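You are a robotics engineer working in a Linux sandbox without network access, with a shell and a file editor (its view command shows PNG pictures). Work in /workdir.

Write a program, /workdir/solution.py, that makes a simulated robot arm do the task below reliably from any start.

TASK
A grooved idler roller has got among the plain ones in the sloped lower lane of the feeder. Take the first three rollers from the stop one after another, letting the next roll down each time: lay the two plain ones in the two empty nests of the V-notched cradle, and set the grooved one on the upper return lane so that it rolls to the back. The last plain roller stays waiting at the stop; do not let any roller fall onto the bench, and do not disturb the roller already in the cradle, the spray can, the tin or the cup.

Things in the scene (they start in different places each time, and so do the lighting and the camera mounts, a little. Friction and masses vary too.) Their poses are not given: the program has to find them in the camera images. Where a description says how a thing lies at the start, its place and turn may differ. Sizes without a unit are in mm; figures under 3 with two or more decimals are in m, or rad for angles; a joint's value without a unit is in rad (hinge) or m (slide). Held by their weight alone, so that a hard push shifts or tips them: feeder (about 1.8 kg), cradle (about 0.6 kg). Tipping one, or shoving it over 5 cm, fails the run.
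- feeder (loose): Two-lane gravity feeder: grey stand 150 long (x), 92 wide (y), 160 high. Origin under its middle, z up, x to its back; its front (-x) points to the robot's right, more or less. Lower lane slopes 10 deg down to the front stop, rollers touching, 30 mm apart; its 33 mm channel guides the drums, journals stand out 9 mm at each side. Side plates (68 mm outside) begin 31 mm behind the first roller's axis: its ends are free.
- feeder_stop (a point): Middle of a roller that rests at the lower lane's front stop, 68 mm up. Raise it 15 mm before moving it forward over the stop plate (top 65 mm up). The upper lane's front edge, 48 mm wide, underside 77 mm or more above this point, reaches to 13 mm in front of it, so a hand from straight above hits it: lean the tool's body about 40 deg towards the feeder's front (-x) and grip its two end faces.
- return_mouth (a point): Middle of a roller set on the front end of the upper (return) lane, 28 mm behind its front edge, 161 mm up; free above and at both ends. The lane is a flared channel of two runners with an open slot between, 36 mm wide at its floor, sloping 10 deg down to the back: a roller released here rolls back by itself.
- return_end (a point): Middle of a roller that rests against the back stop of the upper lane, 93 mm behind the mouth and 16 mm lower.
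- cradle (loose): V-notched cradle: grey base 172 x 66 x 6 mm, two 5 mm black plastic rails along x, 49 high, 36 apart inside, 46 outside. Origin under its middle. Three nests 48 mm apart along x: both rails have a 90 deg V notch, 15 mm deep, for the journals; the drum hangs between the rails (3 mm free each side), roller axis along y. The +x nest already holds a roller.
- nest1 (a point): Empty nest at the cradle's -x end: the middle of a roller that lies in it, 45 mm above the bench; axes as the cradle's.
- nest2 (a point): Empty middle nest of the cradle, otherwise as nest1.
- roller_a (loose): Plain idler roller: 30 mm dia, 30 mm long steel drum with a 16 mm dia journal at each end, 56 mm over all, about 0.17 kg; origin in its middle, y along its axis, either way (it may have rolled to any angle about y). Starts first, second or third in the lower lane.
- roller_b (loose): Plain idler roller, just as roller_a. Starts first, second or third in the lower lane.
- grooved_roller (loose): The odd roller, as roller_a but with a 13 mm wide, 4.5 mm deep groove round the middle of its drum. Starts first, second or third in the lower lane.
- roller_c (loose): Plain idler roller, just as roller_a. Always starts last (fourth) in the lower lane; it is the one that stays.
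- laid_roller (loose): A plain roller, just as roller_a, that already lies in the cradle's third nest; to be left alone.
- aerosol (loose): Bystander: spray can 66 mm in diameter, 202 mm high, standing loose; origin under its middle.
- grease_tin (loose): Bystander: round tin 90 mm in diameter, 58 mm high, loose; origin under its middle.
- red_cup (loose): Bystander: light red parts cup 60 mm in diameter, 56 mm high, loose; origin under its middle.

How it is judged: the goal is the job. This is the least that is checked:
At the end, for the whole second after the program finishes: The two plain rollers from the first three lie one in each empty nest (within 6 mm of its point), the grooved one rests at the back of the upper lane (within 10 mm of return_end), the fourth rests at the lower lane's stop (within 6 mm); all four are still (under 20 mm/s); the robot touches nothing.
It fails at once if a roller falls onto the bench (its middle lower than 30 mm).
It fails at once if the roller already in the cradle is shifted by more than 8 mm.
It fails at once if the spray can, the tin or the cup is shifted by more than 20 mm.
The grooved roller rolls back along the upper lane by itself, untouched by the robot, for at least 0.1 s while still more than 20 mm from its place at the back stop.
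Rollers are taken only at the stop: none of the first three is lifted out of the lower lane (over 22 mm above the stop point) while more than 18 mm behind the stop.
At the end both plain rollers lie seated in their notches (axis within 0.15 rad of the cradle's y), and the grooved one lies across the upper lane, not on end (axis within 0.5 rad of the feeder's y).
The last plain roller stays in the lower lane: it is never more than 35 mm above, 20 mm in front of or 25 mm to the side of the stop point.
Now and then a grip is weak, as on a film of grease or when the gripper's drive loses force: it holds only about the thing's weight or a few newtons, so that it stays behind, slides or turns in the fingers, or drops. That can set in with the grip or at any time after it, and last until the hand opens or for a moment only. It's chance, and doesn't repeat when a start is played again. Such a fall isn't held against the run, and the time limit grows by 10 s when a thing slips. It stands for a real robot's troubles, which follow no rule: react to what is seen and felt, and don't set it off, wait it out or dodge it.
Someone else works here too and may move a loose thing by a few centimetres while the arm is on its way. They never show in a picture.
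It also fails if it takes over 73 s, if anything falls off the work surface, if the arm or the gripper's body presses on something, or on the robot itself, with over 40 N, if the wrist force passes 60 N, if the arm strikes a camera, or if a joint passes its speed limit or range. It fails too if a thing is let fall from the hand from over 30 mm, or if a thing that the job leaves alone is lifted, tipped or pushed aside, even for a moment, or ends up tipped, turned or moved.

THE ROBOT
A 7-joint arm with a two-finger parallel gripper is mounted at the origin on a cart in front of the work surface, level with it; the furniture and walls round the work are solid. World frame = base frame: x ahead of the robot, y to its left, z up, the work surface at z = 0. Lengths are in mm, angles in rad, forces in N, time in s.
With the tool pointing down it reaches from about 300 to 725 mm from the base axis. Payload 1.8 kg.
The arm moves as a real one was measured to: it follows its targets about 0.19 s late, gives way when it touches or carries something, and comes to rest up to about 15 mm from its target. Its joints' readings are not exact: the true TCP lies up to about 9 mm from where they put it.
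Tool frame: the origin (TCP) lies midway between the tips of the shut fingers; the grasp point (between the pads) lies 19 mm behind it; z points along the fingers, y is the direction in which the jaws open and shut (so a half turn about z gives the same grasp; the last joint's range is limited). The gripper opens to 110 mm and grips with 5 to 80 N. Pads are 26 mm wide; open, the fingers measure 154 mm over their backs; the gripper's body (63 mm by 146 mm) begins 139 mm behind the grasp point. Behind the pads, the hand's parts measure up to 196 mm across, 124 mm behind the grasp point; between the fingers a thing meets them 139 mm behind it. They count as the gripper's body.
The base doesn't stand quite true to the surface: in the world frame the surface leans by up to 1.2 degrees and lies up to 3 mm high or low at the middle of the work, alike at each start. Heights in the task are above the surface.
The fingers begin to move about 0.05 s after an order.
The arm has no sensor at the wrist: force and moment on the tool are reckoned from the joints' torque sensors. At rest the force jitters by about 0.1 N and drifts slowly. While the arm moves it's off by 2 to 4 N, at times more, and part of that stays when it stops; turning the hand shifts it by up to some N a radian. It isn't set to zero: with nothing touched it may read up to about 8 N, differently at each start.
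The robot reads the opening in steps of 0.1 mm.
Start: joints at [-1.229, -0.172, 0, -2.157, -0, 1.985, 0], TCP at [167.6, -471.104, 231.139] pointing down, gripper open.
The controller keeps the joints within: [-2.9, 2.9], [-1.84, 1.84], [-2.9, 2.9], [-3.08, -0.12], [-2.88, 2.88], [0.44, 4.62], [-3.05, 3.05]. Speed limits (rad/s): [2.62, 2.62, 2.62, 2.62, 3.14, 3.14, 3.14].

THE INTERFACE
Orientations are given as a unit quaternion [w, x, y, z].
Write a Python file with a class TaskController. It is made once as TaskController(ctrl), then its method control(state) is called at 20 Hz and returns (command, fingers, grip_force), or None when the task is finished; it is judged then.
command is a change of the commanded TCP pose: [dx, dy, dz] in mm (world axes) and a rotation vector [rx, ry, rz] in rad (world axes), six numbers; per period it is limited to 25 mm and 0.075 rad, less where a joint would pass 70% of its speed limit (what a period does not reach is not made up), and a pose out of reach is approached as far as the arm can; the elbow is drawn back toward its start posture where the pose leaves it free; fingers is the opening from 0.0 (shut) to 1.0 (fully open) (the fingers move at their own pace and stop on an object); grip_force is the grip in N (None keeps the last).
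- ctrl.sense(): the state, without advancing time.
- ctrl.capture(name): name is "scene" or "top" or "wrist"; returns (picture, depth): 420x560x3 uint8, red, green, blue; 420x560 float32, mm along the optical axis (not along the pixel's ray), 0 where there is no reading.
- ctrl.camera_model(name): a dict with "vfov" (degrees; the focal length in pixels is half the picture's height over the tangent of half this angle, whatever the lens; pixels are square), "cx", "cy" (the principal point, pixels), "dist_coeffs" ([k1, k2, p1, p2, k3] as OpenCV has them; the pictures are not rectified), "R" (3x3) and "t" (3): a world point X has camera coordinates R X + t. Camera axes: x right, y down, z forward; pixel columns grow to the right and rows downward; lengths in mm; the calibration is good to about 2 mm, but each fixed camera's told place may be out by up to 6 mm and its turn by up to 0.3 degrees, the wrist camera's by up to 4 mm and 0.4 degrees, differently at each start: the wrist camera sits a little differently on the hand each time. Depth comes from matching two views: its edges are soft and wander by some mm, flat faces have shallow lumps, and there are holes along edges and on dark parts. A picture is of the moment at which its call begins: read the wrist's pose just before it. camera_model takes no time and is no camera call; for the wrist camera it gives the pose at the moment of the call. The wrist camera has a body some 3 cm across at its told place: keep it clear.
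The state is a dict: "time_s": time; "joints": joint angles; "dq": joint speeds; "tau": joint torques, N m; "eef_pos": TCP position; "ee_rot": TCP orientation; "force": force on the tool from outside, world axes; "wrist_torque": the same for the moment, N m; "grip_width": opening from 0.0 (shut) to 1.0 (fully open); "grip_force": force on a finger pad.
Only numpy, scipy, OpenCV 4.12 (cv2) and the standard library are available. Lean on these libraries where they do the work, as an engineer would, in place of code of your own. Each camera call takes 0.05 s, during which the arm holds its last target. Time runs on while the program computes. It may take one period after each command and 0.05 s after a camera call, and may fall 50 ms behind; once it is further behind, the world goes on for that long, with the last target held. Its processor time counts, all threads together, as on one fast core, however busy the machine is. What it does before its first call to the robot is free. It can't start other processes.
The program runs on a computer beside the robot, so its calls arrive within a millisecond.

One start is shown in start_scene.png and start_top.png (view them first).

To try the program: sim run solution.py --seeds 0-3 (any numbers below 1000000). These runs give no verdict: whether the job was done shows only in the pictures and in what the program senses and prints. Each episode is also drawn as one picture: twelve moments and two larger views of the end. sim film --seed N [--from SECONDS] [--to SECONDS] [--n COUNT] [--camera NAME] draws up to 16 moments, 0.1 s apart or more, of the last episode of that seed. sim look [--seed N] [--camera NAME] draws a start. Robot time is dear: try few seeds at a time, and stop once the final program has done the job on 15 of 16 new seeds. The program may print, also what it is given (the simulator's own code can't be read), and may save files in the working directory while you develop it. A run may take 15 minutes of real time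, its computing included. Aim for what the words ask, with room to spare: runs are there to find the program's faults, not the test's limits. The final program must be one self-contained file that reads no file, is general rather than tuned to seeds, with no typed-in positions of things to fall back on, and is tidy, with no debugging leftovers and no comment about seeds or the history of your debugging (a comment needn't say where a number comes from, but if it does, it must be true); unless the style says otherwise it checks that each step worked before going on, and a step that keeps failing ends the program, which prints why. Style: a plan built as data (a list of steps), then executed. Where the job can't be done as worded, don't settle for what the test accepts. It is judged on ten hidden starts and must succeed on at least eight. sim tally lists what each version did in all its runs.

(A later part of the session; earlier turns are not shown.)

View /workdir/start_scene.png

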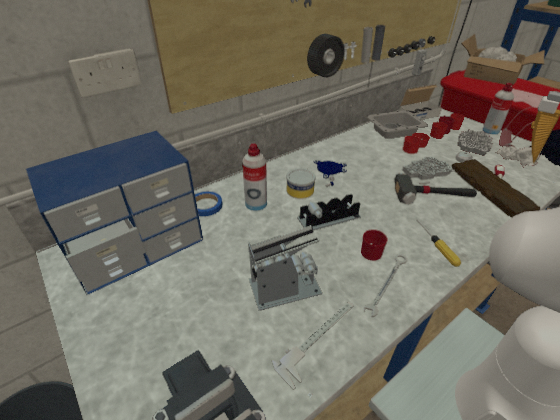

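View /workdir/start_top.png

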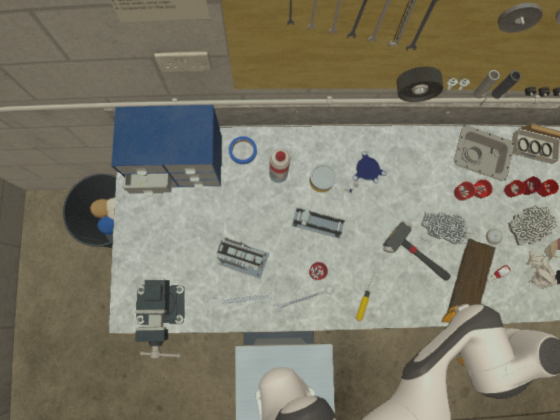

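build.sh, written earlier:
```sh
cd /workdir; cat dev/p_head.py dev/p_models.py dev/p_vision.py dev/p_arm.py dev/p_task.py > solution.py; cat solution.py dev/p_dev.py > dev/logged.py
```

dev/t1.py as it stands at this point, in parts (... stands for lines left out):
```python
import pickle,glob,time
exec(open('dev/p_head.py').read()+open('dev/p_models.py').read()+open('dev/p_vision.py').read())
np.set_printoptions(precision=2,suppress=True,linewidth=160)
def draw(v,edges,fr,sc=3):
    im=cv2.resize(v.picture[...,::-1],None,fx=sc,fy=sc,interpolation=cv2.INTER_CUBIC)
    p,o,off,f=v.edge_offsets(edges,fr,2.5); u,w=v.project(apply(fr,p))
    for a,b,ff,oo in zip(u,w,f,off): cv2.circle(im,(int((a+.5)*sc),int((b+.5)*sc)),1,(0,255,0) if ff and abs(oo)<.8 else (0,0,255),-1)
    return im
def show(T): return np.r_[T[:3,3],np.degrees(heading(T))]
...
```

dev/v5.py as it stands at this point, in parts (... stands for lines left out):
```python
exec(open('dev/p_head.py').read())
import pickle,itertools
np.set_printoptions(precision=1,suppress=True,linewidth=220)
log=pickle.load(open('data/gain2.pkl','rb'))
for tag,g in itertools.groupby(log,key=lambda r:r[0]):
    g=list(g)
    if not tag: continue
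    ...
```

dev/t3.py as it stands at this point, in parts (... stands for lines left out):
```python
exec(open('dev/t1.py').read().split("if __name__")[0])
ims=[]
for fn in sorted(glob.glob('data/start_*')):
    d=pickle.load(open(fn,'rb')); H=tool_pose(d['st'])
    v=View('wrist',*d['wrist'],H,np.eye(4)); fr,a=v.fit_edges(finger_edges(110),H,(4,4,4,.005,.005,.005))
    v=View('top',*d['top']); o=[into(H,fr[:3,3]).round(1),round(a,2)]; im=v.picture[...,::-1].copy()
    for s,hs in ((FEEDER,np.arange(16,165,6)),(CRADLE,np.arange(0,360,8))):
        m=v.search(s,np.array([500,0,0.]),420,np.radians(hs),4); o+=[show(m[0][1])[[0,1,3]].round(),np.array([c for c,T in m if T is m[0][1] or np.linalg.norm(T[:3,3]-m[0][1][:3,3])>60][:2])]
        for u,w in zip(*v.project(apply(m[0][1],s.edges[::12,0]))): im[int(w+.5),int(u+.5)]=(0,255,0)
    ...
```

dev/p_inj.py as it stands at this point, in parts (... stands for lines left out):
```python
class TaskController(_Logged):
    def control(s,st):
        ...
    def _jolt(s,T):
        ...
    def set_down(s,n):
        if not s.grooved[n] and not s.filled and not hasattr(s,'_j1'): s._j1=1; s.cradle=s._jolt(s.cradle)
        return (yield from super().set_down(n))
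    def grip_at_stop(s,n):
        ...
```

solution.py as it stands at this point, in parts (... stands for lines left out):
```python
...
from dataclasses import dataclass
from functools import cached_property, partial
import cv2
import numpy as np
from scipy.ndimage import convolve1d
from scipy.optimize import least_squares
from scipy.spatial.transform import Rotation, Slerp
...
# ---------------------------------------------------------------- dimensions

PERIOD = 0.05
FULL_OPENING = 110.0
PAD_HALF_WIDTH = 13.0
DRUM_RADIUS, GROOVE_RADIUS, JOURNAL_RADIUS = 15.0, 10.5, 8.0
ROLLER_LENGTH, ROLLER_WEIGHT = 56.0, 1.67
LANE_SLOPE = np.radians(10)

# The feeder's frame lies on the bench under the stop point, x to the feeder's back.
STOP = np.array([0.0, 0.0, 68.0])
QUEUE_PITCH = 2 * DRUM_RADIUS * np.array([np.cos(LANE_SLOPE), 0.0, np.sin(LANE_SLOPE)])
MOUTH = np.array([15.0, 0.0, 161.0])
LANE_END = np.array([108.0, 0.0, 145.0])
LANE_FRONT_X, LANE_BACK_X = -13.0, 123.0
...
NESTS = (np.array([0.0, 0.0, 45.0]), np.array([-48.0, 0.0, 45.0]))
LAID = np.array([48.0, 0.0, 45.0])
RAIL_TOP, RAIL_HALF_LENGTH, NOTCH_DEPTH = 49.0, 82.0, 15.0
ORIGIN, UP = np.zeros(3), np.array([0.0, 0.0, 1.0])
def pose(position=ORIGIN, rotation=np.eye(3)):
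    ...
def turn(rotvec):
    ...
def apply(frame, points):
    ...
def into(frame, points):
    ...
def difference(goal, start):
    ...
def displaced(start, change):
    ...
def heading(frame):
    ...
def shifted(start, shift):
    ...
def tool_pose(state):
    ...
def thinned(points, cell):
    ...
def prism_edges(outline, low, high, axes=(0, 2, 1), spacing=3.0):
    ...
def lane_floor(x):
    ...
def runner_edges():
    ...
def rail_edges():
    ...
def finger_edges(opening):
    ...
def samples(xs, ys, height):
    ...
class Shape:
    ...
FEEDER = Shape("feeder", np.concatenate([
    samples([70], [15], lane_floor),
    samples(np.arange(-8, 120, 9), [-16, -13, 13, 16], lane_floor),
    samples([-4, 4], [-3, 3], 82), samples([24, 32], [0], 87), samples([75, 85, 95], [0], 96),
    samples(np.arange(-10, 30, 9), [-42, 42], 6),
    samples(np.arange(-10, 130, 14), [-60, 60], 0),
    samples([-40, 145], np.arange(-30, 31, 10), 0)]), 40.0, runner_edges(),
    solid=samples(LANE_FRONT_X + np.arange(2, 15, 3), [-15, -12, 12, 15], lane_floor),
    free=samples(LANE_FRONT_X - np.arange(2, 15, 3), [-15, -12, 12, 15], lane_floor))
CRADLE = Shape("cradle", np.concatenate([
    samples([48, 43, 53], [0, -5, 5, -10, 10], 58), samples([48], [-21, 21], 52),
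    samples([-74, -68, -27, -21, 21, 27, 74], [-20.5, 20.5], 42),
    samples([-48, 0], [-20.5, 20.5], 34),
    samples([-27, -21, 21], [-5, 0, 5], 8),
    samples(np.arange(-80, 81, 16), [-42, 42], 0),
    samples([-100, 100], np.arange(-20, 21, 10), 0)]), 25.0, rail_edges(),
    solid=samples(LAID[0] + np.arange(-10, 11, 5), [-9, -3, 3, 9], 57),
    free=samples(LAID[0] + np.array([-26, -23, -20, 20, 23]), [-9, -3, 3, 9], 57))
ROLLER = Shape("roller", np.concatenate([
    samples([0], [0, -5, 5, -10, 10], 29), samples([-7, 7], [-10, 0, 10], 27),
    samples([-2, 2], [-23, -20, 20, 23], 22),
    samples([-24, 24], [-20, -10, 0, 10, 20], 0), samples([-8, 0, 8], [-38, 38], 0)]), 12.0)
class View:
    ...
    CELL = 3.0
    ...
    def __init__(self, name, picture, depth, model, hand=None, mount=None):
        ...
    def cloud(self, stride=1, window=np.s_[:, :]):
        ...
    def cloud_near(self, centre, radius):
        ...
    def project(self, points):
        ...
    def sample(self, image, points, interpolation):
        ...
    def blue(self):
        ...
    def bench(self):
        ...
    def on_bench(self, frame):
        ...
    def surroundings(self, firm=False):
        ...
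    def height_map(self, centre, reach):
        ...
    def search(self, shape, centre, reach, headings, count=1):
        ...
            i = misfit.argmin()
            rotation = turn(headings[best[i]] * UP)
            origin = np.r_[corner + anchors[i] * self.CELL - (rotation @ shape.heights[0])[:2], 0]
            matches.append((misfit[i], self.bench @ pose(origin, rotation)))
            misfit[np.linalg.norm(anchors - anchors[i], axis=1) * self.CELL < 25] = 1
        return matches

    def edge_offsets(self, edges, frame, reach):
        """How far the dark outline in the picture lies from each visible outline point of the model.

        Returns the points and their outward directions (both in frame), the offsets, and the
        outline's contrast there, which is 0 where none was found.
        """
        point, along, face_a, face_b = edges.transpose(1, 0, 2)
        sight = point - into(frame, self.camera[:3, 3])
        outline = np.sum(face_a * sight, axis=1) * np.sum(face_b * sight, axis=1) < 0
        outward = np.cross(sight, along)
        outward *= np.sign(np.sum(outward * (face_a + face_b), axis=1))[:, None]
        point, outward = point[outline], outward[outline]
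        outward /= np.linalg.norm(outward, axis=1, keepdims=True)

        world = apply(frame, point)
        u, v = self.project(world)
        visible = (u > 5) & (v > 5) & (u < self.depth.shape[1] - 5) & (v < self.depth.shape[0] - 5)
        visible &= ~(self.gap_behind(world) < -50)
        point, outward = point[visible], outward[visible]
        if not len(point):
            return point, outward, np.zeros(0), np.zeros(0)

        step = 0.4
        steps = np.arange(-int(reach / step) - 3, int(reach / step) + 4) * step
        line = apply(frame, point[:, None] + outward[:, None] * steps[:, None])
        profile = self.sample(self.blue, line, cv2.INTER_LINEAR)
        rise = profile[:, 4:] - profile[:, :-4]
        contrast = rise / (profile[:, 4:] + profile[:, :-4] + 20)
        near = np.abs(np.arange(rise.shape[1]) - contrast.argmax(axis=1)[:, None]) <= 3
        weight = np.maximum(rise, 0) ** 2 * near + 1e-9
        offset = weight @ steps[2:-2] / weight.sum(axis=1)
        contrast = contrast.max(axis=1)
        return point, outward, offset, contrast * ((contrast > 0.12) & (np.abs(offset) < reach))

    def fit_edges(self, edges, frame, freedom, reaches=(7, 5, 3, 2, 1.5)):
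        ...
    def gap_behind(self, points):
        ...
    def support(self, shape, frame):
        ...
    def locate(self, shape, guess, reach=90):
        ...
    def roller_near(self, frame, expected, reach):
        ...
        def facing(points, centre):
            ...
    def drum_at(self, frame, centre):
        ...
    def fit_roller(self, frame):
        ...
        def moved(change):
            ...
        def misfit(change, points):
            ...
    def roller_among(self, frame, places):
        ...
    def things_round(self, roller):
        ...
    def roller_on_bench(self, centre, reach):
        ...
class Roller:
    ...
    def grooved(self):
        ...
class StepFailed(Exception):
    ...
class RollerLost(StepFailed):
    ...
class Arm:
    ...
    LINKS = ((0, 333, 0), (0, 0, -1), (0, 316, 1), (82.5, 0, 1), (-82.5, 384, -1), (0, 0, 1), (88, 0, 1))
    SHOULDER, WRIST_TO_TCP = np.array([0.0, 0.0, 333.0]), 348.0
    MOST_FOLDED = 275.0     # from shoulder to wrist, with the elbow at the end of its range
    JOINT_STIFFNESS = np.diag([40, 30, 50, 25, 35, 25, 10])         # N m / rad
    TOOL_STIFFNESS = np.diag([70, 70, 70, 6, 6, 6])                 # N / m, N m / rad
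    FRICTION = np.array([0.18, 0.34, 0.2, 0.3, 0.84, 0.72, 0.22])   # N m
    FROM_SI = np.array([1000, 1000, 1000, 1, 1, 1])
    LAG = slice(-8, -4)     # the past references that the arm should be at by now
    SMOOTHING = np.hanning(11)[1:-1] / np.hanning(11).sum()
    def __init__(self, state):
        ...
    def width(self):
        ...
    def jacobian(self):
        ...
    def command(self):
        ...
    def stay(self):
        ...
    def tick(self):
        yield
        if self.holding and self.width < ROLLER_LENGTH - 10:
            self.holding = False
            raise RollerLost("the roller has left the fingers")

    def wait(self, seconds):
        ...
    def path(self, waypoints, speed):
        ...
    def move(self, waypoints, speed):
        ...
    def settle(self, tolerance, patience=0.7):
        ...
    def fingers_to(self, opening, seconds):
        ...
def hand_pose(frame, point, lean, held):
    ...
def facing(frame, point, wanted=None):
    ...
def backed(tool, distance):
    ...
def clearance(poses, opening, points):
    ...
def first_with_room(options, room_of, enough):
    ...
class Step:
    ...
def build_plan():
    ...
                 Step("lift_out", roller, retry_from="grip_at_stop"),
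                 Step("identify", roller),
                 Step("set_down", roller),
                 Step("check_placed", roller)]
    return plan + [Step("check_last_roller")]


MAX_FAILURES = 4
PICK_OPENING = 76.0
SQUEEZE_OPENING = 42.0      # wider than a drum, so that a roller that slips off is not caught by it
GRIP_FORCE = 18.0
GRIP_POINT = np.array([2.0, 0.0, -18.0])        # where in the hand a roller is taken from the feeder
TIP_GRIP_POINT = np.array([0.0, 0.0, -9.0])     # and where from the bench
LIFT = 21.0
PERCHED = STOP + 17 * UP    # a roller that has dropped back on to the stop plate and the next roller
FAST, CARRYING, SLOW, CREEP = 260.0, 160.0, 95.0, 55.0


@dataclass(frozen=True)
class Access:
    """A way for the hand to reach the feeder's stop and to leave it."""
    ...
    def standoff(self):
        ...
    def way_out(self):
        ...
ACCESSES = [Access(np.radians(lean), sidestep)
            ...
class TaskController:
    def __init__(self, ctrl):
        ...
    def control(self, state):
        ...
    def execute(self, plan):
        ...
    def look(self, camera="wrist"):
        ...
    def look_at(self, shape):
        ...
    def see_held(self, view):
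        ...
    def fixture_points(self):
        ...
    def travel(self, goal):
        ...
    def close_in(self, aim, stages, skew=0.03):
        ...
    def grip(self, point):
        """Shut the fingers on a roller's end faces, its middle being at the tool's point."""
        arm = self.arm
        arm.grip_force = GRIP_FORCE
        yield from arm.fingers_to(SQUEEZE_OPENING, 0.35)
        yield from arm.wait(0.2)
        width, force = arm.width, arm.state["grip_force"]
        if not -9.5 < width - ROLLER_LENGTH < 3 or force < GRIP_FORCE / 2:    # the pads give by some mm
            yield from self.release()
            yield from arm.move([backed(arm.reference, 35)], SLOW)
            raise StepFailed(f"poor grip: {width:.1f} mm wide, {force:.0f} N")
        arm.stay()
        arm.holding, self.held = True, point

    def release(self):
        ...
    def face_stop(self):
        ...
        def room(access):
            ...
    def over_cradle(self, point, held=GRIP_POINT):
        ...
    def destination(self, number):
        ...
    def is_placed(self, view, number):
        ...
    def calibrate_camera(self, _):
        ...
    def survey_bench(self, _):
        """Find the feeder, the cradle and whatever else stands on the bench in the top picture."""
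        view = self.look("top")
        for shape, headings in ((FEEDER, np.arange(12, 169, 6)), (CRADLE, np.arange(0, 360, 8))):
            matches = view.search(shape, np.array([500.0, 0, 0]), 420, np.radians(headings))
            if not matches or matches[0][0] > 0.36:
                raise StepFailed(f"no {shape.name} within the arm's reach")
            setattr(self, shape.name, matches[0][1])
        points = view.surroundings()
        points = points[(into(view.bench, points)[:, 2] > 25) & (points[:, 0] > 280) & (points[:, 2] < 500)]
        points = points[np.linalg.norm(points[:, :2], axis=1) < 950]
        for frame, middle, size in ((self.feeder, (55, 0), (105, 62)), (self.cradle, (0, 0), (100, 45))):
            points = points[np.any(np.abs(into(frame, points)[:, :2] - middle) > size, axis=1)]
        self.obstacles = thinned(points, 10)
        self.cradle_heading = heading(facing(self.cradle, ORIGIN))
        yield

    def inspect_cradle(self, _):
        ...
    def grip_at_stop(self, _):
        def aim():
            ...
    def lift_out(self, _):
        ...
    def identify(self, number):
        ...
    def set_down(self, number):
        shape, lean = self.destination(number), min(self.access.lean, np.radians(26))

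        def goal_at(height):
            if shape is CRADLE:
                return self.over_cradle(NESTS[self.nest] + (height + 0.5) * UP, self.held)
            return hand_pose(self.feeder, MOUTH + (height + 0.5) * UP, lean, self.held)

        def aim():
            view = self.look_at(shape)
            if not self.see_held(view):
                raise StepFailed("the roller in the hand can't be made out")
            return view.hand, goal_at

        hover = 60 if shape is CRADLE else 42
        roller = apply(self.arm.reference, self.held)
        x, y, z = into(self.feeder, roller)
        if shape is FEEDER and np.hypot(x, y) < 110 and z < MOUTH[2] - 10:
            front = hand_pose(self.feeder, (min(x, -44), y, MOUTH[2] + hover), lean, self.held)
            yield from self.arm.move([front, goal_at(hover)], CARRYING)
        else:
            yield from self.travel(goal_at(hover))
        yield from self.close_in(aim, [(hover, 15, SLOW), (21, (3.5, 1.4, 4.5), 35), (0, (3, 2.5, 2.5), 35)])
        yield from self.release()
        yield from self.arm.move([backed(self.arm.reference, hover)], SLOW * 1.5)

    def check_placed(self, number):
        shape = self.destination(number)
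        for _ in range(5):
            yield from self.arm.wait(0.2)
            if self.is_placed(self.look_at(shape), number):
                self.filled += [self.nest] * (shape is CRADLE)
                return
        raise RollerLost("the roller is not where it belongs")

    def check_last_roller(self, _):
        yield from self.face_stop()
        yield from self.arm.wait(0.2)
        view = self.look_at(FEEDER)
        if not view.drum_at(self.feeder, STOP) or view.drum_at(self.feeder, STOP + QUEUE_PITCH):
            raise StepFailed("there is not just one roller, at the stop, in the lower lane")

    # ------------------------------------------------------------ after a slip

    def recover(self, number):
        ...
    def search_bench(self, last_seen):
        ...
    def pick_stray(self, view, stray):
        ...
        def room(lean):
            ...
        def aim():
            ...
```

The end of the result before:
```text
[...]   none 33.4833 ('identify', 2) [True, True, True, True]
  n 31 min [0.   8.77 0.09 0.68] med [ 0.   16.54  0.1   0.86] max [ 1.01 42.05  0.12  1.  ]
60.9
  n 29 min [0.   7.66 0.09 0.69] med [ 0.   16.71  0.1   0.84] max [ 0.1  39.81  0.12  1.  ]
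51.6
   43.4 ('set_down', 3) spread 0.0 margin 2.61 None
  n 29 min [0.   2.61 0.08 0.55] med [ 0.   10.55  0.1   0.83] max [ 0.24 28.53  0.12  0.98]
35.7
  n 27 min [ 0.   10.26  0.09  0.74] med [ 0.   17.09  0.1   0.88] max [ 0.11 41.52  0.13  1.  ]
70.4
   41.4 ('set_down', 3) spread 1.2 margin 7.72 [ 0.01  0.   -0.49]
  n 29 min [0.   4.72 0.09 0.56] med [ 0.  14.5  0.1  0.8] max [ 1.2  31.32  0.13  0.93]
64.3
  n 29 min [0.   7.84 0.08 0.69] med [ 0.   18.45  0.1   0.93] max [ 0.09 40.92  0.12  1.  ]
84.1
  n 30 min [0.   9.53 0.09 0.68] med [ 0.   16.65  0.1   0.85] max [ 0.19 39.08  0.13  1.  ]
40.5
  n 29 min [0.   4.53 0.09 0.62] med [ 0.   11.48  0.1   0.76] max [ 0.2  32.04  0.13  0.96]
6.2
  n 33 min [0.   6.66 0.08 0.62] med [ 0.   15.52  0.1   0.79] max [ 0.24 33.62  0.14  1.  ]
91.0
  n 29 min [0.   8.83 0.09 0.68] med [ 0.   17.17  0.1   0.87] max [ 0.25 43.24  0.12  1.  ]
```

```bash
cd /workdir; python3 - <<'E'
s=open('dev/p_vision.py').read()
s=s.replace('''    def edge_offsets(''','''    def paleness(self, shape, frame):
        """How light the picture is about the shape's black parts, as a share of its usual lightness."""
        light = self.picture.max(axis=2)
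        darkest = cv2.erode(light, np.ones((5, 5)))
        return self.sample(darkest, apply(frame, shape.edges[None, :, 0]), cv2.INTER_NEAREST).mean() / np.median(light)

    def edge_offsets(''')
open('dev/p_vision.py','w').write(s)
s=open('dev/p_task.py').read()
s=s.replace('''np.radians(headings))
            if not matches or matches[0][0] > 0.36:
                raise StepFailed(f"no {shape.name} within the arm's reach")
            setattr(self, shape.name, matches[0][1])
''','''np.radians(headings), count=4)
            misfits = [misfit + 0.2 * view.paleness(shape, frame) for misfit, frame in matches]
            if min(misfits, default=1) > 0.5:
                raise StepFailed(f"no {shape.name} within the arm's reach")
            setattr(self, shape.name, matches[np.argmin(misfits)][1])
''')
s=s.replace("shape, lean = self.destination(number), min(self.access.lean, np.radians(26))","shape = self.destination(number)")
s=s.replace("MOUTH + (height + 0.5) * UP, lean, self.held)","MOUTH + (height + 0.5) * UP, MOUTH_LEAN, self.held)")
s=s.replace("            front = hand_pose(","            lean = min(self.access.lean, MOUTH_LEAN)\n            front = hand_pose(")
s=s.replace("LIFT = 21.0\n","MOUTH_LEAN = np.radians(26)  # lets the camera see the upper lane's front edge past the roller\nLIFT = 21.0\n")
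s=s.replace('''    def check_last_roller(self, _):
''','''    def check_last_roller(self, _):
        if self.arm.state["time_s"] > TIME_LIMIT - 8:
            print("No time is left to look at the last roller again.")
            return
''').replace("MAX_FAILURES = 4\n","TIME_LIMIT = 73.0\nMAX_FAILURES = 4\n")
s=s.replace("if not -9.5 < width - ROLLER_LENGTH < 3 or force < GRIP_FORCE / 2:    # the pads give by some mm","if not NARROWEST_GRIP < width < ROLLER_LENGTH + 3 or force < GRIP_FORCE / 2:")
open('dev/p_task.py','w').write(s)
s=open('dev/p_arm.py').read().replace("self.width < ROLLER_LENGTH - 10","self.width < NARROWEST_GRIP"); open('dev/p_arm.py','w').write(s)
s=open('dev/p_head.py').read().replace("LANE_SLOPE = ","NARROWEST_GRIP = 46.8       # read on a roller's end faces; the pads give by some mm\nLANE_SLOPE = ",1); open('dev/p_head.py','w').write(s)
E
sh dev/build.sh; cat > dev/t8.py <<'E'
exec(open('dev/rv.py').read())
import glob
Vs=[View('top',*pickle.load(open(f,'rb'))['top']) for f in sorted(glob.glob('data/start_*'))]+[load(i)[1][1] for i in '70.4 64.3 84.1 40.5 6.2 91.0'.split()]
for v in Vs:
    o=[]
    for s,hs in ((FEEDER,np.arange(12,169,6)),(CRADLE,np.arange(0,360,8))):
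        m=v.search(s,np.array([500,0,0.]),420,np.radians(hs),4); c=np.array([a+.2*v.paleness(s,T) for a,T in m]); b=c.argmin()
        far=[x for x,(a,T) in zip(c,m) if np.linalg.norm(T[:3,3]-m[b][1][:3,3])>50]
        o+=[b,show(m[b][1])[[0,1,3]].round(),c[b].round(2),np.round(min(far,default=9),2)]
    print(*o)
E
OMP_NUM_THREADS=1 python3 dev/t8.py; cat solution.py | sed -n '/the arm$/,$p'
```

```text
0 [428. 226.  48.] 0.32 9 0 [ 570. -221.   80.] 0.28 0.64
0 [565. 211.  60.] 0.32 0.51 0 [ 518. -271.    8.] 0.31 0.63
0 [422. 101.  66.] 0.35 0.51 0 [ 552. -174.   48.] 0.26 0.65
0 [589. 151. 102.] 0.42 9 0 [ 596. -130.   64.] 0.28 0.55
0 [506. 300.  78.] 0.35 9 0 [ 424. -178.   40.] 0.26 0.62
0 [425. 255.  78.] 0.27 0.53 0 [ 492. -114.   48.] 0.28 0.64
0 [548.  65.  66.] 0.34 9 0 [ 476. -115.   72.] 0.26 0.64
0 [388. 184.  60.] 0.32 0.54 0 [ 423. -105.   88.] 0.35 0.62
0 [542. 124.  48.] 0.38 0.65 0 [ 609. -134.   80.] 0.39 0.6
0 [443. 188.  90.] 0.39 9 0 [ 573. -189.   48.] 0.29 0.64
0 [548.  32.  42.] 0.35 0.55 0 [ 528. -264.   88.] 0.4 0.62
0 [559. 274.  84.] 0.36 0.54 0 [ 501. -207.   48.] 0.3 0.62
0 [503. 146.  66.] 0.35 0.53 0 [ 534. -248.   24.] 0.33 0.55
0 [566. 137.  66.] 0.36 9 0 [ 510. -218.   24.] 0.24 0.6
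0 [596. 210.  78.] 0.38 0.54 0 [551. -84. 112.] 0.3 0.62
0 [508. 307.  84.] 0.42 9 0 [ 605. -139.   64.] 0.34 0.62
0 [550. 211.  84.] 0.39 0.55 0 [ 453. -171.   88.] 0.36 0.61
0 [542. 162.  78.] 0.4 9 0 [ 581. -274.   72.] 0.37 0.63
0 [538. 178.  60.] 0.4 0.55 0 [ 477. -201.   88.] 0.42 0.63
0 [581. 163. 108.] 0.41 9 0 [ 496. -106.   40.] 0.27 0.63
0 [500. 209.  66.] 0.37 0.57 0 [ 557. -104.  104.] 0.36 0.63
0 [476. 241.  78.] 0.32 0.56 0 [ 617. -136.   72.] 0.24 0.57
0 [501.  91.  54.] 0.31 0.51 0 [ 573. -129.   88.] 0.38 0.63
0 [545. 224.  90.] 0.4 0.54 0 [ 500. -193.   56.] 0.28 0.64
# ---------------------------------------------------------------- the arm

class StepFailed(Exception):
    pass


class RollerLost(StepFailed):
    pass


class Arm:
    """Follows a reference pose, making up for the joints' friction and the roller's weight.

    Its moves are generators that yield once per control period.
    """

    LINKS = ((0, 333, 0), (0, 0, -1), (0, 316, 1), (82.5, 0, 1), (-82.5, 384, -1), (0, 0, 1), (88, 0, 1))
    SHOULDER, WRIST_TO_TCP = np.array([0.0, 0.0, 333.0]), 348.0
    MOST_FOLDED = 275.0     # from shoulder to wrist, with the elbow at the end of its range
    JOINT_STIFFNESS = np.diag([40, 30, 50, 25, 35, 25, 10])         # N m / rad
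    TOOL_STIFFNESS = np.diag([70, 70, 70, 6, 6, 6])                 # N / m, N m / rad
    FRICTION = np.array([0.18, 0.34, 0.2, 0.3, 0.84, 0.72, 0.22])   # N m
    FROM_SI = np.array([1000, 1000, 1000, 1, 1, 1])
    LAG = slice(-8, -4)     # the past references that the arm should be at by now
    SMOOTHING = np.hanning(11)[1:-1] / np.hanning(11).sum()

    def __init__(self, state):
        self.state = state
        self.reference = self.commanded = tool_pose(state)
        self.history = [self.reference] * 8
        self.error, self.trim, self.sliding = np.zeros(6), np.zeros(6), np.zeros(7)
        self.opening, self.grip_force = FULL_OPENING, 20.0
        self.holding = False

    @property
    def width(self):
        return self.state["grip_width"] * FULL_OPENING

    def jacobian(self):
        frame, axes, origins = np.eye(4), [], []
        for (a, d, twist), angle in zip(self.LINKS, self.state["joints"]):
            c, s, flat = np.cos(angle), np.sin(angle), 1 - abs(twist)
            frame = frame @ np.array([[c, -s, 0, a], [s * flat, c * flat, -twist, -twist * d],
                                      [s * twist, c * twist, flat, flat * d], [0, 0, 0, 1]])
            axes.append(frame[:3, 2])
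            origins.append(frame[:3, 3])
        return np.c_[np.cross(axes, self.state["eef_pos"] - origins) / 1000, axes].T

    def command(self):
        """This period's answer to the robot."""
        advance = difference(self.reference, self.history[-1])
        self.history = self.history[1:] + [self.reference]
        actual = tool_pose(self.state)
        self.error = np.mean([difference(past, actual) for past in self.history[self.LAG]], axis=0)
        self.trim += 2.0 * PERIOD * self.error

        jacobian = self.jacobian()
        wanted = np.linalg.pinv(jacobian) @ ((advance + 2.0 * PERIOD * self.error) / self.FROM_SI)
        self.sliding = np.clip(self.sliding + wanted / 0.001, -1, 1)
        torque = self.FRICTION * self.sliding + jacobian[2] * ROLLER_WEIGHT * self.holding
        stiffness = jacobian.T @ self.TOOL_STIFFNESS @ jacobian + self.JOINT_STIFFNESS
        lead = self.FROM_SI * (jacobian @ np.linalg.solve(stiffness, torque))

        change = difference(displaced(self.reference, self.trim + 0.3 * self.error + lead), self.commanded)
        change /= max(1, np.linalg.norm(change[:3]) / 24, np.linalg.norm(change[3:]) / 0.074)
        self.commanded = displaced(self.commanded, change)
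        return change, self.opening / FULL_OPENING, self.grip_force

    def stay(self):
        """Stop correcting towards the old reference, and let friction hold the arm where it is."""
        self.reference = tool_pose(self.state)
        self.history = [self.reference] * len(self.history)
        self.sliding = np.zeros(7)

    def tick(self):
        yield
        if self.holding and self.width < NARROWEST_GRIP:
            self.holding = False
            raise RollerLost("the roller has left the fingers")

    def wait(self, seconds):
        for _ in range(round(seconds / PERIOD)):
            yield from self.tick()

    def path(self, waypoints, speed):
        """A pose for each period along straight lines through the waypoints, with the corners rounded."""
        poses = np.array([self.reference, *waypoints])
        legs = np.array([difference(b, a) for a, b in zip(poses, poses[1:])])
        travel = np.maximum(np.linalg.norm(legs[:, :3], axis=1), 240 * np.linalg.norm(legs[:, 3:], axis=1))
        times = np.r_[0, np.cumsum(travel / speed + 1e-3)] / PERIOD
        pad = len(self.SMOOTHING) // 2
        ticks = np.clip(np.arange(1 - pad, np.ceil(times[-1]) + pad + 1), 0, times[-1])
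        positions = np.array([np.interp(ticks, times, axis) for axis in poses[:, :3, 3].T]).T
        rotations = Slerp(times, Rotation.from_matrix(poses[:, :3, :3]))(ticks).as_matrix()
        positions, rotations = (convolve1d(a, self.SMOOTHING, axis=0, mode="nearest")
                                for a in (positions, rotations))
        return [pose(p, r) for p, r in zip(positions, Rotation.from_matrix(rotations).as_matrix())]

    def move(self, waypoints, speed):
        """Go through the waypoints; on meeting something, back away and fail."""
        start, force, pad_force = self.reference, self.state["force"], self.state["grip_force"]
        for self.reference in self.path(waypoints, speed):
            yield from self.tick()
            finger_touches = not self.holding and self.state["grip_force"] > pad_force + 2
            if finger_touches or np.linalg.norm(self.state["force"] - force) > (12 if speed < 100 else 24):
                back = difference(start, tool_pose(self.state))
                back *= min(1, 25 / (np.linalg.norm(back[:3]) + 1e-6))
                for self.reference in self.path([displaced(tool_pose(self.state), back)], 150):
                    yield from self.tick()
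                raise StepFailed("the hand met something")

    def settle(self, tolerance, patience=0.7):
        """Wait until the tool is at its reference, within tolerance along its own axes."""
        yield from self.wait(0.2)
        for _ in range(round(patience / PERIOD)):
            error = (self.reference[:3, 3] - self.state["eef_pos"]) @ self.reference[:3, :3]
            if np.all(np.abs(error) < tolerance):
                return
            yield from self.tick()

    def fingers_to(self, opening, seconds):
        for self.opening in np.linspace(self.width, opening, round(seconds / PERIOD) + 1)[1:]:
            yield from self.tick()


def hand_pose(frame, point, lean, held):
    """Tool pose that has its point held at frame's point, jaws along y, body leaning towards -x."""
    c, s = np.cos(lean), np.sin(lean)
    rotation = frame[:3, :3] @ np.array([[c, 0, s], [0, -1, 0], [s, 0, -c]])
    return pose(apply(frame, point) - rotation @ held, rotation)


def facing(frame, point, wanted=None):
    """frame moved to its point and, if that brings its heading nearer to wanted, turned about.

    Without wanted, it gets the heading that suits the range of the arm's last joint.
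    """
    frame = frame @ pose(point)
    if wanted is None:
        wanted = np.arctan2(frame[1, 3], frame[0, 3]) + np.radians(55)
    return frame if np.cos(heading(frame) - wanted) > 0 else frame @ pose(rotation=turn(np.pi * UP))


def backed(tool, distance):
    return shifted(tool, -distance * tool[:3, 2])


def clearance(poses, opening, points):
    """Least room that the hand has at any of the poses, to the points and to the elbow's limit."""
    half = opening / 2
    boxes = [(0, half + 0.2 * z, 6 - z, PAD_HALF_WIDTH, 0.2 * z, 6) for z in range(12, 109, 12)]
    boxes += [(0, half + 22, -133, 16, 22, 25), (0, 0, -215, 32, 73, 57), (60, 0, -221, 30, 25, 20),
              (0, 0, -370, 55, 55, 100)]
    centres, sizes = np.hsplit(np.array(boxes, float), 2)
    room = np.inf
    for tool in poses:
        local = into(tool, points)
        local[:, 1] = np.abs(local[:, 1])
        local = local[(np.abs(local[:, 0]) < 130) & (local[:, 1] < 140) & (local[:, 2] < 40)]
        gaps = np.maximum(np.abs(local[:, None] - centres) - sizes, 0)
        shoulder = np.linalg.norm(backed(tool, Arm.WRIST_TO_TCP)[:3, 3] - Arm.SHOULDER) - Arm.MOST_FOLDED
        room = min(room, shoulder, np.sqrt(np.sum(gaps ** 2, axis=2).min(initial=40 ** 2)))
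    return room


def first_with_room(options, room_of, enough):
    """The first option with enough room or, failing that, the one with the most."""
    rooms = []
    for option in options:
        rooms.append(room_of(option))
        if rooms[-1] >= enough:
            break
    return options[int(np.argmax(rooms))]


# ---------------------------------------------------------------- the plan

@dataclass(frozen=True)
class Step:
    action: str
    roller: int = 0         # which of the three rollers the step is about, from 1
    retry_from: str = None  # the step to go back to if this one fails; itself if None


def build_plan():
    plan = [Step("calibrate_camera"), Step("survey_bench"), Step("inspect_cradle")]
    for roller in (1, 2, 3):
        plan += [Step("grip_at_stop", roller),
                 Step("lift_out", roller, retry_from="grip_at_stop"),
                 Step("identify", roller),
                 Step("set_down", roller),
                 Step("check_placed", roller)]
    return plan + [Step("check_last_roller")]


TIME_LIMIT = 73.0
MAX_FAILURES = 4
PICK_OPENING = 76.0
SQUEEZE_OPENING = 42.0      # wider than a drum, so that a roller that slips off is not caught by it
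GRIP_FORCE = 18.0
GRIP_POINT = np.array([2.0, 0.0, -18.0])        # where in the hand a roller is taken from the feeder
TIP_GRIP_POINT = np.array([0.0, 0.0, -9.0])     # and where from the bench
MOUTH_LEAN = np.radians(26)  # lets the camera see the upper lane's front edge past the roller
LIFT = 21.0
PERCHED = STOP + 17 * UP    # a roller that has dropped back on to the stop plate and the next roller
FAST, CARRYING, SLOW, CREEP = 260.0, 160.0, 95.0, 55.0


@dataclass(frozen=True)
class Access:
    """A way for the hand to reach the feeder's stop and to leave it."""
    lean: float
    sidestep: float

    @property
    def standoff(self):
        """A steep hand comes down on both sides of the upper lane, so it has to start from above that."""
        return 80.0 if self.lean > np.radians(24) else 125.0

    @property
    def way_out(self):
        return [STOP + (-24, 0, LIFT + 3), STOP + (-44 if self.sidestep else -55, self.sidestep, 42)]


ACCESSES = [Access(np.radians(lean), sidestep)
            for lean in (38, 32, 26, 20, 13, 6) for sidestep in ((0,) if lean > 24 else (0, 45, -45))]


class TaskController:
    def __init__(self, ctrl):
        self.ctrl = ctrl
        self.arm = None
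        self.mount = np.eye(4)
        self.feeder = self.cradle = self.obstacles = None
        self.cradle_heading = None  # of the hand, when it is over the cradle
        self.access = ACCESSES[0]
        self.held = GRIP_POINT      # the roller's middle in the tool frame
        self.grooved = {}           # by roller number
        self.filled = []            # numbers of the nests that have been filled
        self.nest = 0
        self.job = self.execute(build_plan())

    def control(self, state):
        self.arm = self.arm or Arm(state)
        self.arm.state = state
        try:
            next(self.job)
        except StopIteration:
            return None
        return self.arm.command()

    def execute(self, plan):
        """Run the steps in turn. A step may return the name of the step to go on from."""
        index_of = {(step.action, step.roller): i for i, step in enumerate(plan)}
        failures = dict.fromkeys(plan, 0)
        index, lost = 0, False
        while index < len(plan):
            step = plan[index]
            try:
                resume = yield from getattr(self, "recover" if lost else step.action)(step.roller)
                index, lost = index_of[resume, step.roller] if resume else index + 1, False
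            except StepFailed as failure:
                failures[step] += 1
                print(f"{self.arm.state['time_s']:.1f} s, {step.action} {step.roller or ''}: {failure}")
                if failures[step] >= MAX_FAILURES:
                    print(f"Giving up, because {step.action} keeps failing: {failure}")
                    return
                lost = lost or isinstance(failure, RollerLost)
                if not lost:
                    index = index_of[step.retry_from or step.action, step.roller]
                yield
        print("Done: two plain rollers are in the cradle and the grooved one is on the return lane.")

    # ------------------------------------------------------------ looking

    def look(self, camera="wrist"):
        hand = tool_pose(self.ctrl.sense()) if camera == "wrist" else None
        model = self.ctrl.camera_model(camera)
        return View(camera, *self.ctrl.capture(camera), model, hand, self.mount)

    def look_at(self, shape):
        """Take a wrist picture and bring the feeder's or the cradle's pose up to date from it."""
        view = self.look()
        frame = view.locate(shape, getattr(self, shape.name))
        if frame is None:
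            raise StepFailed(f"the {shape.name} can't be made out")
        setattr(self, shape.name, frame)
        return view

    def see_held(self, view):
        roller = view.roller_near(view.hand, self.held, 14)
        if roller:
            self.held = roller.centre
        return roller

    # ------------------------------------------------------------ moving

    def fixture_points(self):
        feeder = np.concatenate([samples(np.arange(-15, 131, 15), [-25, 0, 25], z) for z in (80, 120, 158)])
        cradle = samples(np.arange(-80, 81, 20), [-25, 0, 25], 60)
        return np.r_[apply(self.feeder, feeder), apply(self.cradle, cradle)]
< truncated lines 326-338 >
... + [goal] for pull, rise in ((35, 0), (0, 40), (70, 0), (50, 70), (0, 130))]
        width = max(arm.width, arm.opening)
        enough = min(28, clearance([start, goal], width, points) - 2)
        route = first_with_room(routes, lambda route: clearance(arm.path(route, 500), width, points), enough)
        yield from arm.move(route, CARRYING if arm.holding else FAST)

    def close_in(self, aim, stages, skew=0.03):
        """Work through the stages of an approach, looking afresh at each.

        aim takes a picture and returns the tool's pose in it and a function from distance left to
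        tool pose. A stage is (distance left, tolerance along the tool's axes, speed to the next stage);
        skew is the tolerance in angle.
        """
        stage, goal_at = 0, None
        yield from self.arm.wait(0.2)
        for _ in range(3 * len(stages) + 1):
            distance, tolerance, speed = stages[stage]
            previous, (hand, goal_at) = goal_at, aim()
            miss = difference(goal_at(distance), hand)
            error, way = np.abs(miss[:3] @ hand[:3, :3]), []
            if np.all(error < tolerance) and np.linalg.norm(miss[3:]) < (skew if stage else 0.12):
                if stage == len(stages) - 1:
                    self.arm.state = self.ctrl.sense()
                    self.arm.stay()
                    return
                stage += 1
            elif stage and error.max() > 7:
                stage, speed = stage - 1, SLOW
                way = [previous(stages[stage][0])]
            yield from self.arm.move(way + [goal_at(stages[stage][0])], speed)
            yield from self.arm.settle(0.7 * np.asarray(stages[stage][1]))
        raise StepFailed("the hand does not come into line")

    def grip(self, point):
        """Shut the fingers on a roller's end faces, its middle being at the tool's point."""
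        arm = self.arm
        arm.grip_force = GRIP_FORCE
        yield from arm.fingers_to(SQUEEZE_OPENING, 0.35)
        yield from arm.wait(0.2)
        width, force = arm.width, arm.state["grip_force"]
        if not NARROWEST_GRIP < width < ROLLER_LENGTH + 3 or force < GRIP_FORCE / 2:
            yield from self.release()
            yield from arm.move([backed(arm.reference, 35)], SLOW)
            raise StepFailed(f"poor grip: {width:.1f} mm wide, {force:.0f} N")
        arm.stay()
        arm.holding, self.held = True, point

    def release(self):
        self.arm.holding = False
        self.arm.opening = PICK_OPENING
        yield from self.arm.wait(0.3)

    def face_stop(self):
        """Choose how to get at the feeder's stop, and go to where that approach begins."""
        def room(access):
            grasp, *out = (hand_pose(self.feeder, point, access.lean, GRIP_POINT)
                           for point in (STOP, *access.way_out))
            way_in = [backed(grasp, distance) for distance in np.linspace(0, access.standoff, 4)]
            return min(clearance(way_in, PICK_OPENING, tall), clearance(out, ROLLER_LENGTH, tall))

        tall = self.obstacles[self.obstacles[:, 2] > 70]
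        self.access = first_with_room(ACCESSES, room, 20)
        self.arm.opening = PICK_OPENING
        yield from self.travel(backed(hand_pose(self.feeder, STOP, self.access.lean, GRIP_POINT), self.access.standoff))

    def over_cradle(self, point, held=GRIP_POINT):
        return hand_pose(facing(self.cradle, point, self.cradle_heading), ORIGIN, 0.0, held)

    def destination(self, number):
        return FEEDER if self.grooved[number] else CRADLE

    def is_placed(self, view, number):
        if self.grooved[number]:
            roller = view.roller_near(self.feeder, LANE_END, 8)
            return bool(roller) and np.linalg.norm(roller.centre - LANE_END) < 6
        roller = view.roller_near(self.cradle, NESTS[self.nest], 8)
        return bool(roller) and np.linalg.norm(roller.centre - NESTS[self.nest]) < 3.5

    # ------------------------------------------------------------ the steps

    def calibrate_camera(self, _):
        """Find how the wrist camera sits on the hand, from where it sees the fingers."""
        view = self.look()
        seen, agreement = view.fit_edges(finger_edges(self.arm.width), view.hand, (4, 4, 4, 0.005, 0.005, 0.005))
        if agreement < 0.5:
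            raise StepFailed("the fingers can't be made out")
        self.mount = np.linalg.inv(seen) @ view.hand @ self.mount
        yield

    def survey_bench(self, _):
        """Find the feeder, the cradle and whatever else stands on the bench in the top picture."""
        view = self.look("top")
        for shape, headings in ((FEEDER, np.arange(12, 169, 6)), (CRADLE, np.arange(0, 360, 8))):
            matches = view.search(shape, np.array([500.0, 0, 0]), 420, np.radians(headings), count=4)
            misfits = [misfit + 0.2 * view.paleness(shape, frame) for misfit, frame in matches]
            if min(misfits, default=1) > 0.5:
                raise StepFailed(f"no {shape.name} within the arm's reach")
            setattr(self, shape.name, matches[np.argmin(misfits)][1])
        points = view.surroundings()
        points = points[(into(view.bench, points)[:, 2] > 25) & (points[:, 0] > 280) & (points[:, 2] < 500)]
        points = points[np.linalg.norm(points[:, :2], axis=1) < 950]
        for frame, middle, size in ((self.feeder, (55, 0), (105, 62)), (self.cradle, (0, 0), (100, 45))):
            points = points[np.any(np.abs(into(frame, points)[:, :2] - middle) > size, axis=1)]
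        self.obstacles = thinned(points, 10)
        self.cradle_heading = heading(facing(self.cradle, ORIGIN))
        yield

    def inspect_cradle(self, _):
        """On the way to the feeder, make sure of the cradle and that its nests are empty."""
        above = self.over_cradle(NESTS[0] + 150 * UP)
        start = self.arm.reference
        swing = turn((heading(above) - heading(start)) / 2 * UP)
        halfway = pose((start[:3, 3] + above[:3, 3]) / 2, swing @ start[:3, :3])
        yield from self.arm.move([halfway, above], FAST)
        view = self.look_at(CRADLE)
        if any(view.roller_near(self.cradle, nest, 8) for nest in NESTS):
            raise StepFailed("a nest is not empty")

    def grip_at_stop(self, _):
        def aim():
            view = self.look_at(FEEDER)
            roller = view.roller_near(self.feeder, STOP, 8) or view.roller_near(self.feeder, PERCHED, 10)
            if not roller and not view.drum_at(self.feeder, STOP):
                raise StepFailed("no roller at the stop")
            point = roller.centre if roller else STOP
            if np.linalg.norm(point - STOP) > 3:    # not seated, so it may lie off to one side
                askew = view.fit_roller(self.feeder @ pose(point))
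                point = point if askew is None else into(self.feeder, askew[:3, 3])
            grasp = hand_pose(self.feeder, point, self.access.lean, GRIP_POINT)
            return view.hand, lambda distance: backed(grasp, distance)

        yield from self.face_stop()
        yield from self.close_in(aim, [(self.access.standoff, 15, SLOW), (32, (5, 4, 7), CREEP), (0, (3, 3, 4), CREEP)])
        yield from self.grip(GRIP_POINT)

    def lift_out(self, _):
        """Raise the roller over the stop plate and, if the grip holds, take it out forwards."""
        arm, grasp = self.arm, self.arm.reference
        yield from arm.move([shifted(grasp, LIFT * self.feeder[:3, 2])], CREEP)
        yield from arm.settle(3, patience=0.3)
        before = self.held
        self.see_held(self.look())
        slid = np.linalg.norm(self.held - before)
        if slid > 6 or arm.state["grip_force"] < GRIP_FORCE / 2:
            yield from arm.move([shifted(grasp, min(slid, LIFT) * UP)], CREEP)
            yield from arm.wait(0.2)
            yield from self.release()
            yield from arm.move([backed(grasp, 35)], SLOW)
            raise StepFailed("the grip is weak, so the roller was put back")
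        yield from arm.move([hand_pose(self.feeder, point, self.access.lean, self.held)
                             for point in self.access.way_out], SLOW)

    def identify(self, number):
        """Tell from the roller in the hand whether it is the grooved one."""
        yield from self.arm.wait(0.1)
        roller = self.see_held(self.look())
        if not roller:
            raise StepFailed("the roller in the hand can't be made out")
        others = [grooved for other, grooved in self.grooved.items() if other != number]
        if others.count(roller.grooved) >= (1 if roller.grooved else 2):
            raise StepFailed(f"one {'grooved' if roller.grooved else 'plain'} roller too many")
        self.grooved[number] = roller.grooved
        self.nest = len(self.filled)

    def set_down(self, number):
        shape = self.destination(number)

        def goal_at(height):
            if shape is CRADLE:
                return self.over_cradle(NESTS[self.nest] + (height + 0.5) * UP, self.held)
            return hand_pose(self.feeder, MOUTH + (height + 0.5) * UP, MOUTH_LEAN, self.held)

        def aim():
            view = self.look_at(shape)
            if not self.see_held(view):
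                raise StepFailed("the roller in the hand can't be made out")
            return view.hand, goal_at

        hover = 60 if shape is CRADLE else 42
        roller = apply(self.arm.reference, self.held)
        x, y, z = into(self.feeder, roller)
        if shape is FEEDER and np.hypot(x, y) < 110 and z < MOUTH[2] - 10:
            lean = min(self.access.lean, MOUTH_LEAN)
            front = hand_pose(self.feeder, (min(x, -44), y, MOUTH[2] + hover), lean, self.held)
            yield from self.arm.move([front, goal_at(hover)], CARRYING)
        else:
            yield from self.travel(goal_at(hover))
        yield from self.close_in(aim, [(hover, 15, SLOW), (21, (3.5, 1.4, 4.5), 35), (0, (3, 2.5, 2.5), 35)])
        yield from self.release()
        yield from self.arm.move([backed(self.arm.reference, hover)], SLOW * 1.5)

    def check_placed(self, number):
        shape = self.destination(number)
        for _ in range(5):
            yield from self.arm.wait(0.2)
            if self.is_placed(self.look_at(shape), number):
                self.filled += [self.nest] * (shape is CRADLE)
                return
        raise RollerLost("the roller is not where it belongs")

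    def check_last_roller(self, _):
        if self.arm.state["time_s"] > TIME_LIMIT - 8:
            print("No time is left to look at the last roller again.")
            return
        yield from self.face_stop()
        yield from self.arm.wait(0.2)
        view = self.look_at(FEEDER)
        if not view.drum_at(self.feeder, STOP) or view.drum_at(self.feeder, STOP + QUEUE_PITCH):
            raise StepFailed("there is not just one roller, at the stop, in the lower lane")

    # ------------------------------------------------------------ after a slip

    def recover(self, number):
        """Find a roller that is no longer in the hand, and say from which step the job goes on."""
        arm = self.arm
        last_seen, stray = apply(tool_pose(arm.state), self.held), None
        arm.stay()
        yield from self.release()
        yield from arm.move([backed(arm.reference, 45)], SLOW * 1.5)

        if np.linalg.norm(into(self.feeder, last_seen) - STOP) < 70:
            yield from self.face_stop()
            yield from arm.wait(0.3)
            view = self.look_at(FEEDER)
            if (view.drum_at(self.feeder, STOP + (4 - number) * QUEUE_PITCH)
                    or view.roller_near(self.feeder, PERCHED, 10)):
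                return "grip_at_stop"
        elif self.grooved.get(number) and np.linalg.norm(into(self.feeder, last_seen) - MOUTH) < 130:
            yield from arm.wait(0.6)
            view = self.look_at(FEEDER)
            if self.is_placed(view, number):
                return "check_placed"
            stray = view.roller_among(self.feeder, samples(range(0, 101, 12), [0], lane_floor) + 18 * UP)
        elif np.linalg.norm(into(self.cradle, last_seen)[:2]) < 120:
            yield from self.travel(self.over_cradle((-24, 0, 130)))
            yield from arm.wait(0.3)
            view = self.look_at(CRADLE)
            for self.nest in (nest for nest in (1, 0) if nest not in self.filled):
                if self.grooved.get(number) is False and self.is_placed(view, number):
                    return "check_placed"
            free = [x for x in range(-72, 25, 12) if all(abs(x - NESTS[nest][0]) > 20 for nest in self.filled)]
            stray = view.roller_among(self.cradle, samples(free, [0], 52))

        if stray is None:
            view, stray = yield from self.search_bench(last_seen)
        yield from self.pick_stray(view, stray)
        return "identify"

    def search_bench(self, last_seen):
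        """Look down on the bench from a few places, nearest first, until a loose roller shows."""
        bearing = np.arctan2(last_seen[1], last_seen[0])
        for angle in np.clip(bearing + np.radians([-16, -44, 14]), -0.9, 0.6):
            below = pose(turn(angle * UP) @ (470, 0, 0), turn((angle + 1.0) * UP))
            yield from self.travel(hand_pose(below, 240 * UP, 0.0, ORIGIN))
            yield from self.arm.wait(0.2)
            view = self.look()
            stray = view.roller_on_bench(below[:3, 3], 360)
            if stray is not None:
                return view, stray
        raise StepFailed("the roller is nowhere to be seen")

    def pick_stray(self, view, stray):
        """Pick up the roller at the pose stray, leaning the hand away from whatever stands near it."""
        def room(lean):
            grasp = hand_pose(stray, ORIGIN, lean, TIP_GRIP_POINT)
            return clearance([backed(grasp, distance) for distance in (0, 30, 60, 90)], PICK_OPENING, points)

        def aim():
            nonlocal stray, points
            view = self.look()
            found = view.fit_roller(stray)
            if found is None:
                found = view.roller_on_bench(stray[:3, 3], 90)
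            if found is None:
                raise StepFailed("the roller has gone from where it was")
            stray = facing(found, ORIGIN, heading(stray))
            points = view.things_round(stray)
            if room(lean) <= 0:
                raise StepFailed("the roller lies where the fingers can't get at its ends")
            grasp = hand_pose(stray, ORIGIN, lean, TIP_GRIP_POINT)
            return view.hand, lambda distance: backed(grasp, distance)

        stray = facing(stray, ORIGIN)
        points = view.things_round(stray)
        lean = first_with_room(np.radians([0, 15, -15, 30, -30]), room, 8)
        yield from self.travel(backed(hand_pose(stray, ORIGIN, lean, TIP_GRIP_POINT), 90))
        yield from self.close_in(aim, [(90, 15, SLOW), (35, 6, CREEP), (0, (3, 4, 3), CREEP)], skew=0.1)
        yield from self.grip(TIP_GRIP_POINT)
        yield from self.arm.move([backed(self.arm.reference, 90)], SLOW)
```

```bash
cd /workdir; python3 - <<'E'
def rep(s,a,b):
    assert a in s,a
    return s.replace(a,b)
s=open('dev/p_task.py').read()
s=rep(s,"if min(misfits, default=1) > 0.5:","if min(misfits, default=1) > 0.58:")
s=rep(s,"view.search(shape, np.array([500.0, 0, 0]), 420,","view.search(shape, WORKSPACE_MIDDLE, WORKSPACE_REACH,")
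a=s.index("TIME_LIMIT = 73.0"); b=s.index("@dataclass(frozen=True)\nclass Access")
s=s[:a]+'''TIME_LIMIT = 73.0
MAX_FAILURES = 4
WORKSPACE_MIDDLE, WORKSPACE_REACH = np.array([500.0, 0.0, 0.0]), 420.0    # what the arm can work on
FAST, CARRYING, SLOW, CREEP, LANDING = 260.0, 160.0, 95.0, 55.0, 35.0

PICK_OPENING = 76.0
SQUEEZE_OPENING = 42.0          # wider than a drum, so that a roller that slips off is not caught by it
GRIP_FORCE = 18.0
GRIP_POINT = np.array([2.0, 0.0, -18.0])        # where in the hand a roller is taken from the feeder
TIP_GRIP_POINT = np.array([0.0, 0.0, -9.0])     # and where from the bench
LIFT = 21.0
MOUTH_LEAN = np.radians(26)     # lets the camera see the upper lane's front edge past the roller
PERCHED = STOP + 17 * UP        # a roller that has dropped back on to the stop plate and the next roller


'''+s[b:]
s=rep(s,"(3.5, 1.4, 4.5), 35), (0, (3, 2.5, 2.5), 35)])","(3.5, 1.4, 4.5), LANDING), (0, (3, 2.5, 2.5), LANDING)])")
s=rep(s,'''                 Step("lift_out", roller, retry_from="grip_at_stop"),
''','''                 Step("lift", roller, retry_from="grip_at_stop"),
                 Step("withdraw", roller),
''')
s=rep(s,'''    def lift_out(self, _):
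        """Raise the roller over the stop plate and, if the grip holds, take it out forwards."""''','''    def lift(self, _):
        """Raise the roller above the stop plate; from here it can still be put back if the grip is weak."""''')
s=rep(s,'''        yield from arm.move([hand_pose(self.feeder, point, self.access.lean, self.held)
                             for point in self.access.way_out], SLOW)
''','''
    def withdraw(self, _):
        way = [hand_pose(self.feeder, point, self.access.lean, self.held) for point in self.access.way_out]
        yield from self.arm.move(way, SLOW)
''')
s=rep(s,'''        yield from self.face_stop()
        yield from self.close_in(aim, [(self.access.standoff, 15, SLOW), (32, (5, 4, 7), CREEP), (0, (3, 3, 4), CREEP)])
''','''        if self.arm.holding:
            yield from self.release()
        yield from self.face_stop()
        stages = [(self.access.standoff, 15, SLOW), (32, (5, 4, 7), CREEP), (0, (3, 3, 4), CREEP)]
        yield from self.close_in(aim, stages)
''')
s=rep(s,"        self.nest = len(self.filled)\n","        if not roller.grooved:\n            self.nest = self.empty_nests[0]\n")
s=rep(s,"        self.filled = []            # numbers of the nests that have been filled\n        self.nest = 0\n","        self.empty_nests = [0, 1]   # indices into NESTS\n        self.nest = None            # the one that the present roller goes to\n")
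s=rep(s,"                self.filled += [self.nest] * (shape is CRADLE)\n","                if shape is CRADLE:\n                    self.empty_nests.remove(self.nest)\n")
s=rep(s,"            for self.nest in (nest for nest in (1, 0) if nest not in self.filled):\n","            for self.nest in self.empty_nests:\n")
s=rep(s,"            free = [x for x in range(-72, 25, 12) if all(abs(x - NESTS[nest][0]) > 20 for nest in self.filled)]\n","            filled = [nest[0] for i, nest in enumerate(NESTS) if i not in self.empty_nests]\n            free = [x for x in range(-72, 25, 12) if all(abs(x - taken) > 20 for taken in filled)]\n")
a=s.index("    def set_down("); b=s.index("    def check_placed")
s=s[:a]+'''    def set_down(self, number):
        """Carry the roller to its nest or to the return lane's mouth, lower it into place and let go."""
        def landing():
            if shape is CRADLE:
                return self.over_cradle(NESTS[self.nest] + 0.5 * UP, self.held)
            return hand_pose(self.feeder, MOUTH + 0.5 * UP, MOUTH_LEAN, self.held)

        def aim():
            view = self.look_at(shape)
            if not self.see_held(view):
                raise StepFailed("the roller in the hand can't be made out")
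            goal = landing()
            return view.hand, lambda height: shifted(goal, height * view.bench[:3, 2])

        shape = self.destination(number)
        hover = 60 if shape is CRADLE else 42
        above = shifted(landing(), hover * UP)
        x, y, z = into(self.feeder, apply(self.arm.reference, self.held))
        if shape is FEEDER and np.hypot(x, y) < 110 and z < MOUTH[2] - 10:     # rise in front of the upper lane
            lean = min(self.access.lean, MOUTH_LEAN)
            front = hand_pose(self.feeder, (min(x, -44), y, MOUTH[2] + hover), lean, self.held)
            yield from self.arm.move([front, above], CARRYING)
        else:
            yield from self.travel(above)
        stages = [(hover, 15, SLOW), (21, (3.5, 1.4, 4.5), LANDING), (0, (3, 2.5, 2.5), LANDING)]
        yield from self.close_in(aim, stages)
        yield from self.release()
        yield from self.arm.move([backed(self.arm.reference, hover)], CARRYING)

'''+s[b:]
s=rep(s,"[backed(arm.reference, 45)], SLOW * 1.5)","[backed(arm.reference, 45)], CARRYING)")
s=rep(s,'''        self.arm.opening = PICK_OPENING
        yield from self.travel(backed(hand_pose(self.feeder, STOP, self.access.lean, GRIP_POINT), self.access.standoff))''','''        self.arm.opening = PICK_OPENING
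        grasp = hand_pose(self.feeder, STOP, self.access.lean, GRIP_POINT)
        yield from self.travel(backed(grasp, self.access.standoff))''')
open('dev/p_task.py','w').write(s)
s=open('dev/p_arm.py').read()
s=rep(s,"    FROM_SI =","    GAIN, INTEGRAL_GAIN = 0.3, 2.0\n    REVERSAL = 0.001        # joint travel over which its friction is taken to build up\n    FROM_SI =")
s=rep(s,"        self.trim += 2.0 * PERIOD * self.error\n","        correction = self.INTEGRAL_GAIN * PERIOD * self.error\n        self.trim += correction\n")
s=rep(s,"((advance + 2.0 * PERIOD * self.error) /","((advance + correction) /")
s=rep(s,"wanted / 0.001","wanted / self.REVERSAL"); s=rep(s,"self.trim + 0.3 * self.error","self.trim + self.GAIN * self.error")
s=rep(s,"    LINKS = (","    # Per joint: offset, length and sine of the twist (modified Denavit-Hartenberg).\n    LINKS = (")
s=rep(s,"        self.error, self.trim, self.sliding = np.zeros(6), np.zeros(6), np.zeros(7)\n","        self.error, self.trim = np.zeros(6), np.zeros(6)\n        self.sliding = np.zeros(7)      # which way each joint is being driven against its friction, -1..1\n")
s=rep(s,"    half = opening / 2\n    boxes","    half = opening / 2\n    # Centres and half sizes of boxes round one finger, its carriage, the body, the camera and the wrist.\n    boxes")
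open('dev/p_arm.py','w').write(s)
s=open('dev/p_inj.py').read().replace("not s.filled","len(s.empty_nests)==2"); open('dev/p_inj.py','w').write(s)
E
sh dev/build.sh; awk 'length>120' solution.py; cat > dev/t9.py <<'E'
exec(open('dev/rv.py').read())
for i in '70.4 64.3 84.1 40.5 6.2 91.0 60.9 51.6 35.7'.split():
    log,V,ev=load(i); seen=set(); o=[]
    for v in V[3:]:
        if v.step[0] in('grip_at_stop','check_last_roller') and v.step not in seen:
            seen.add(v.step); F=v.locate(FEEDER,v.F); o.append(''.join(str(int(v.drum_at(F,STOP+k*QUEUE_PITCH))) for k in range(4))+('P' if v.roller_near(F,PERCHED,10) else ''))
    print(i,o)
E
OMP_NUM_THREADS=1 python3 dev/t9.py
```

```text
70.4 ['1110', '1110', '1100', '1000']
64.3 ['1110', '1110', '1100', '1000']
84.1 ['1110', '1110', '1100', '1000']
40.5 ['1110', '1110', '1100', '1000']
6.2 ['1111', '1110', '1100', '1000']
91.0 ['1110', '1110', '1100', '1000']
60.9 ['1111', '1110', '1100', '1000']
51.6 ['1111', '1110', '1100', '1000']
35.7 ['1110', '1110', '1100']
```

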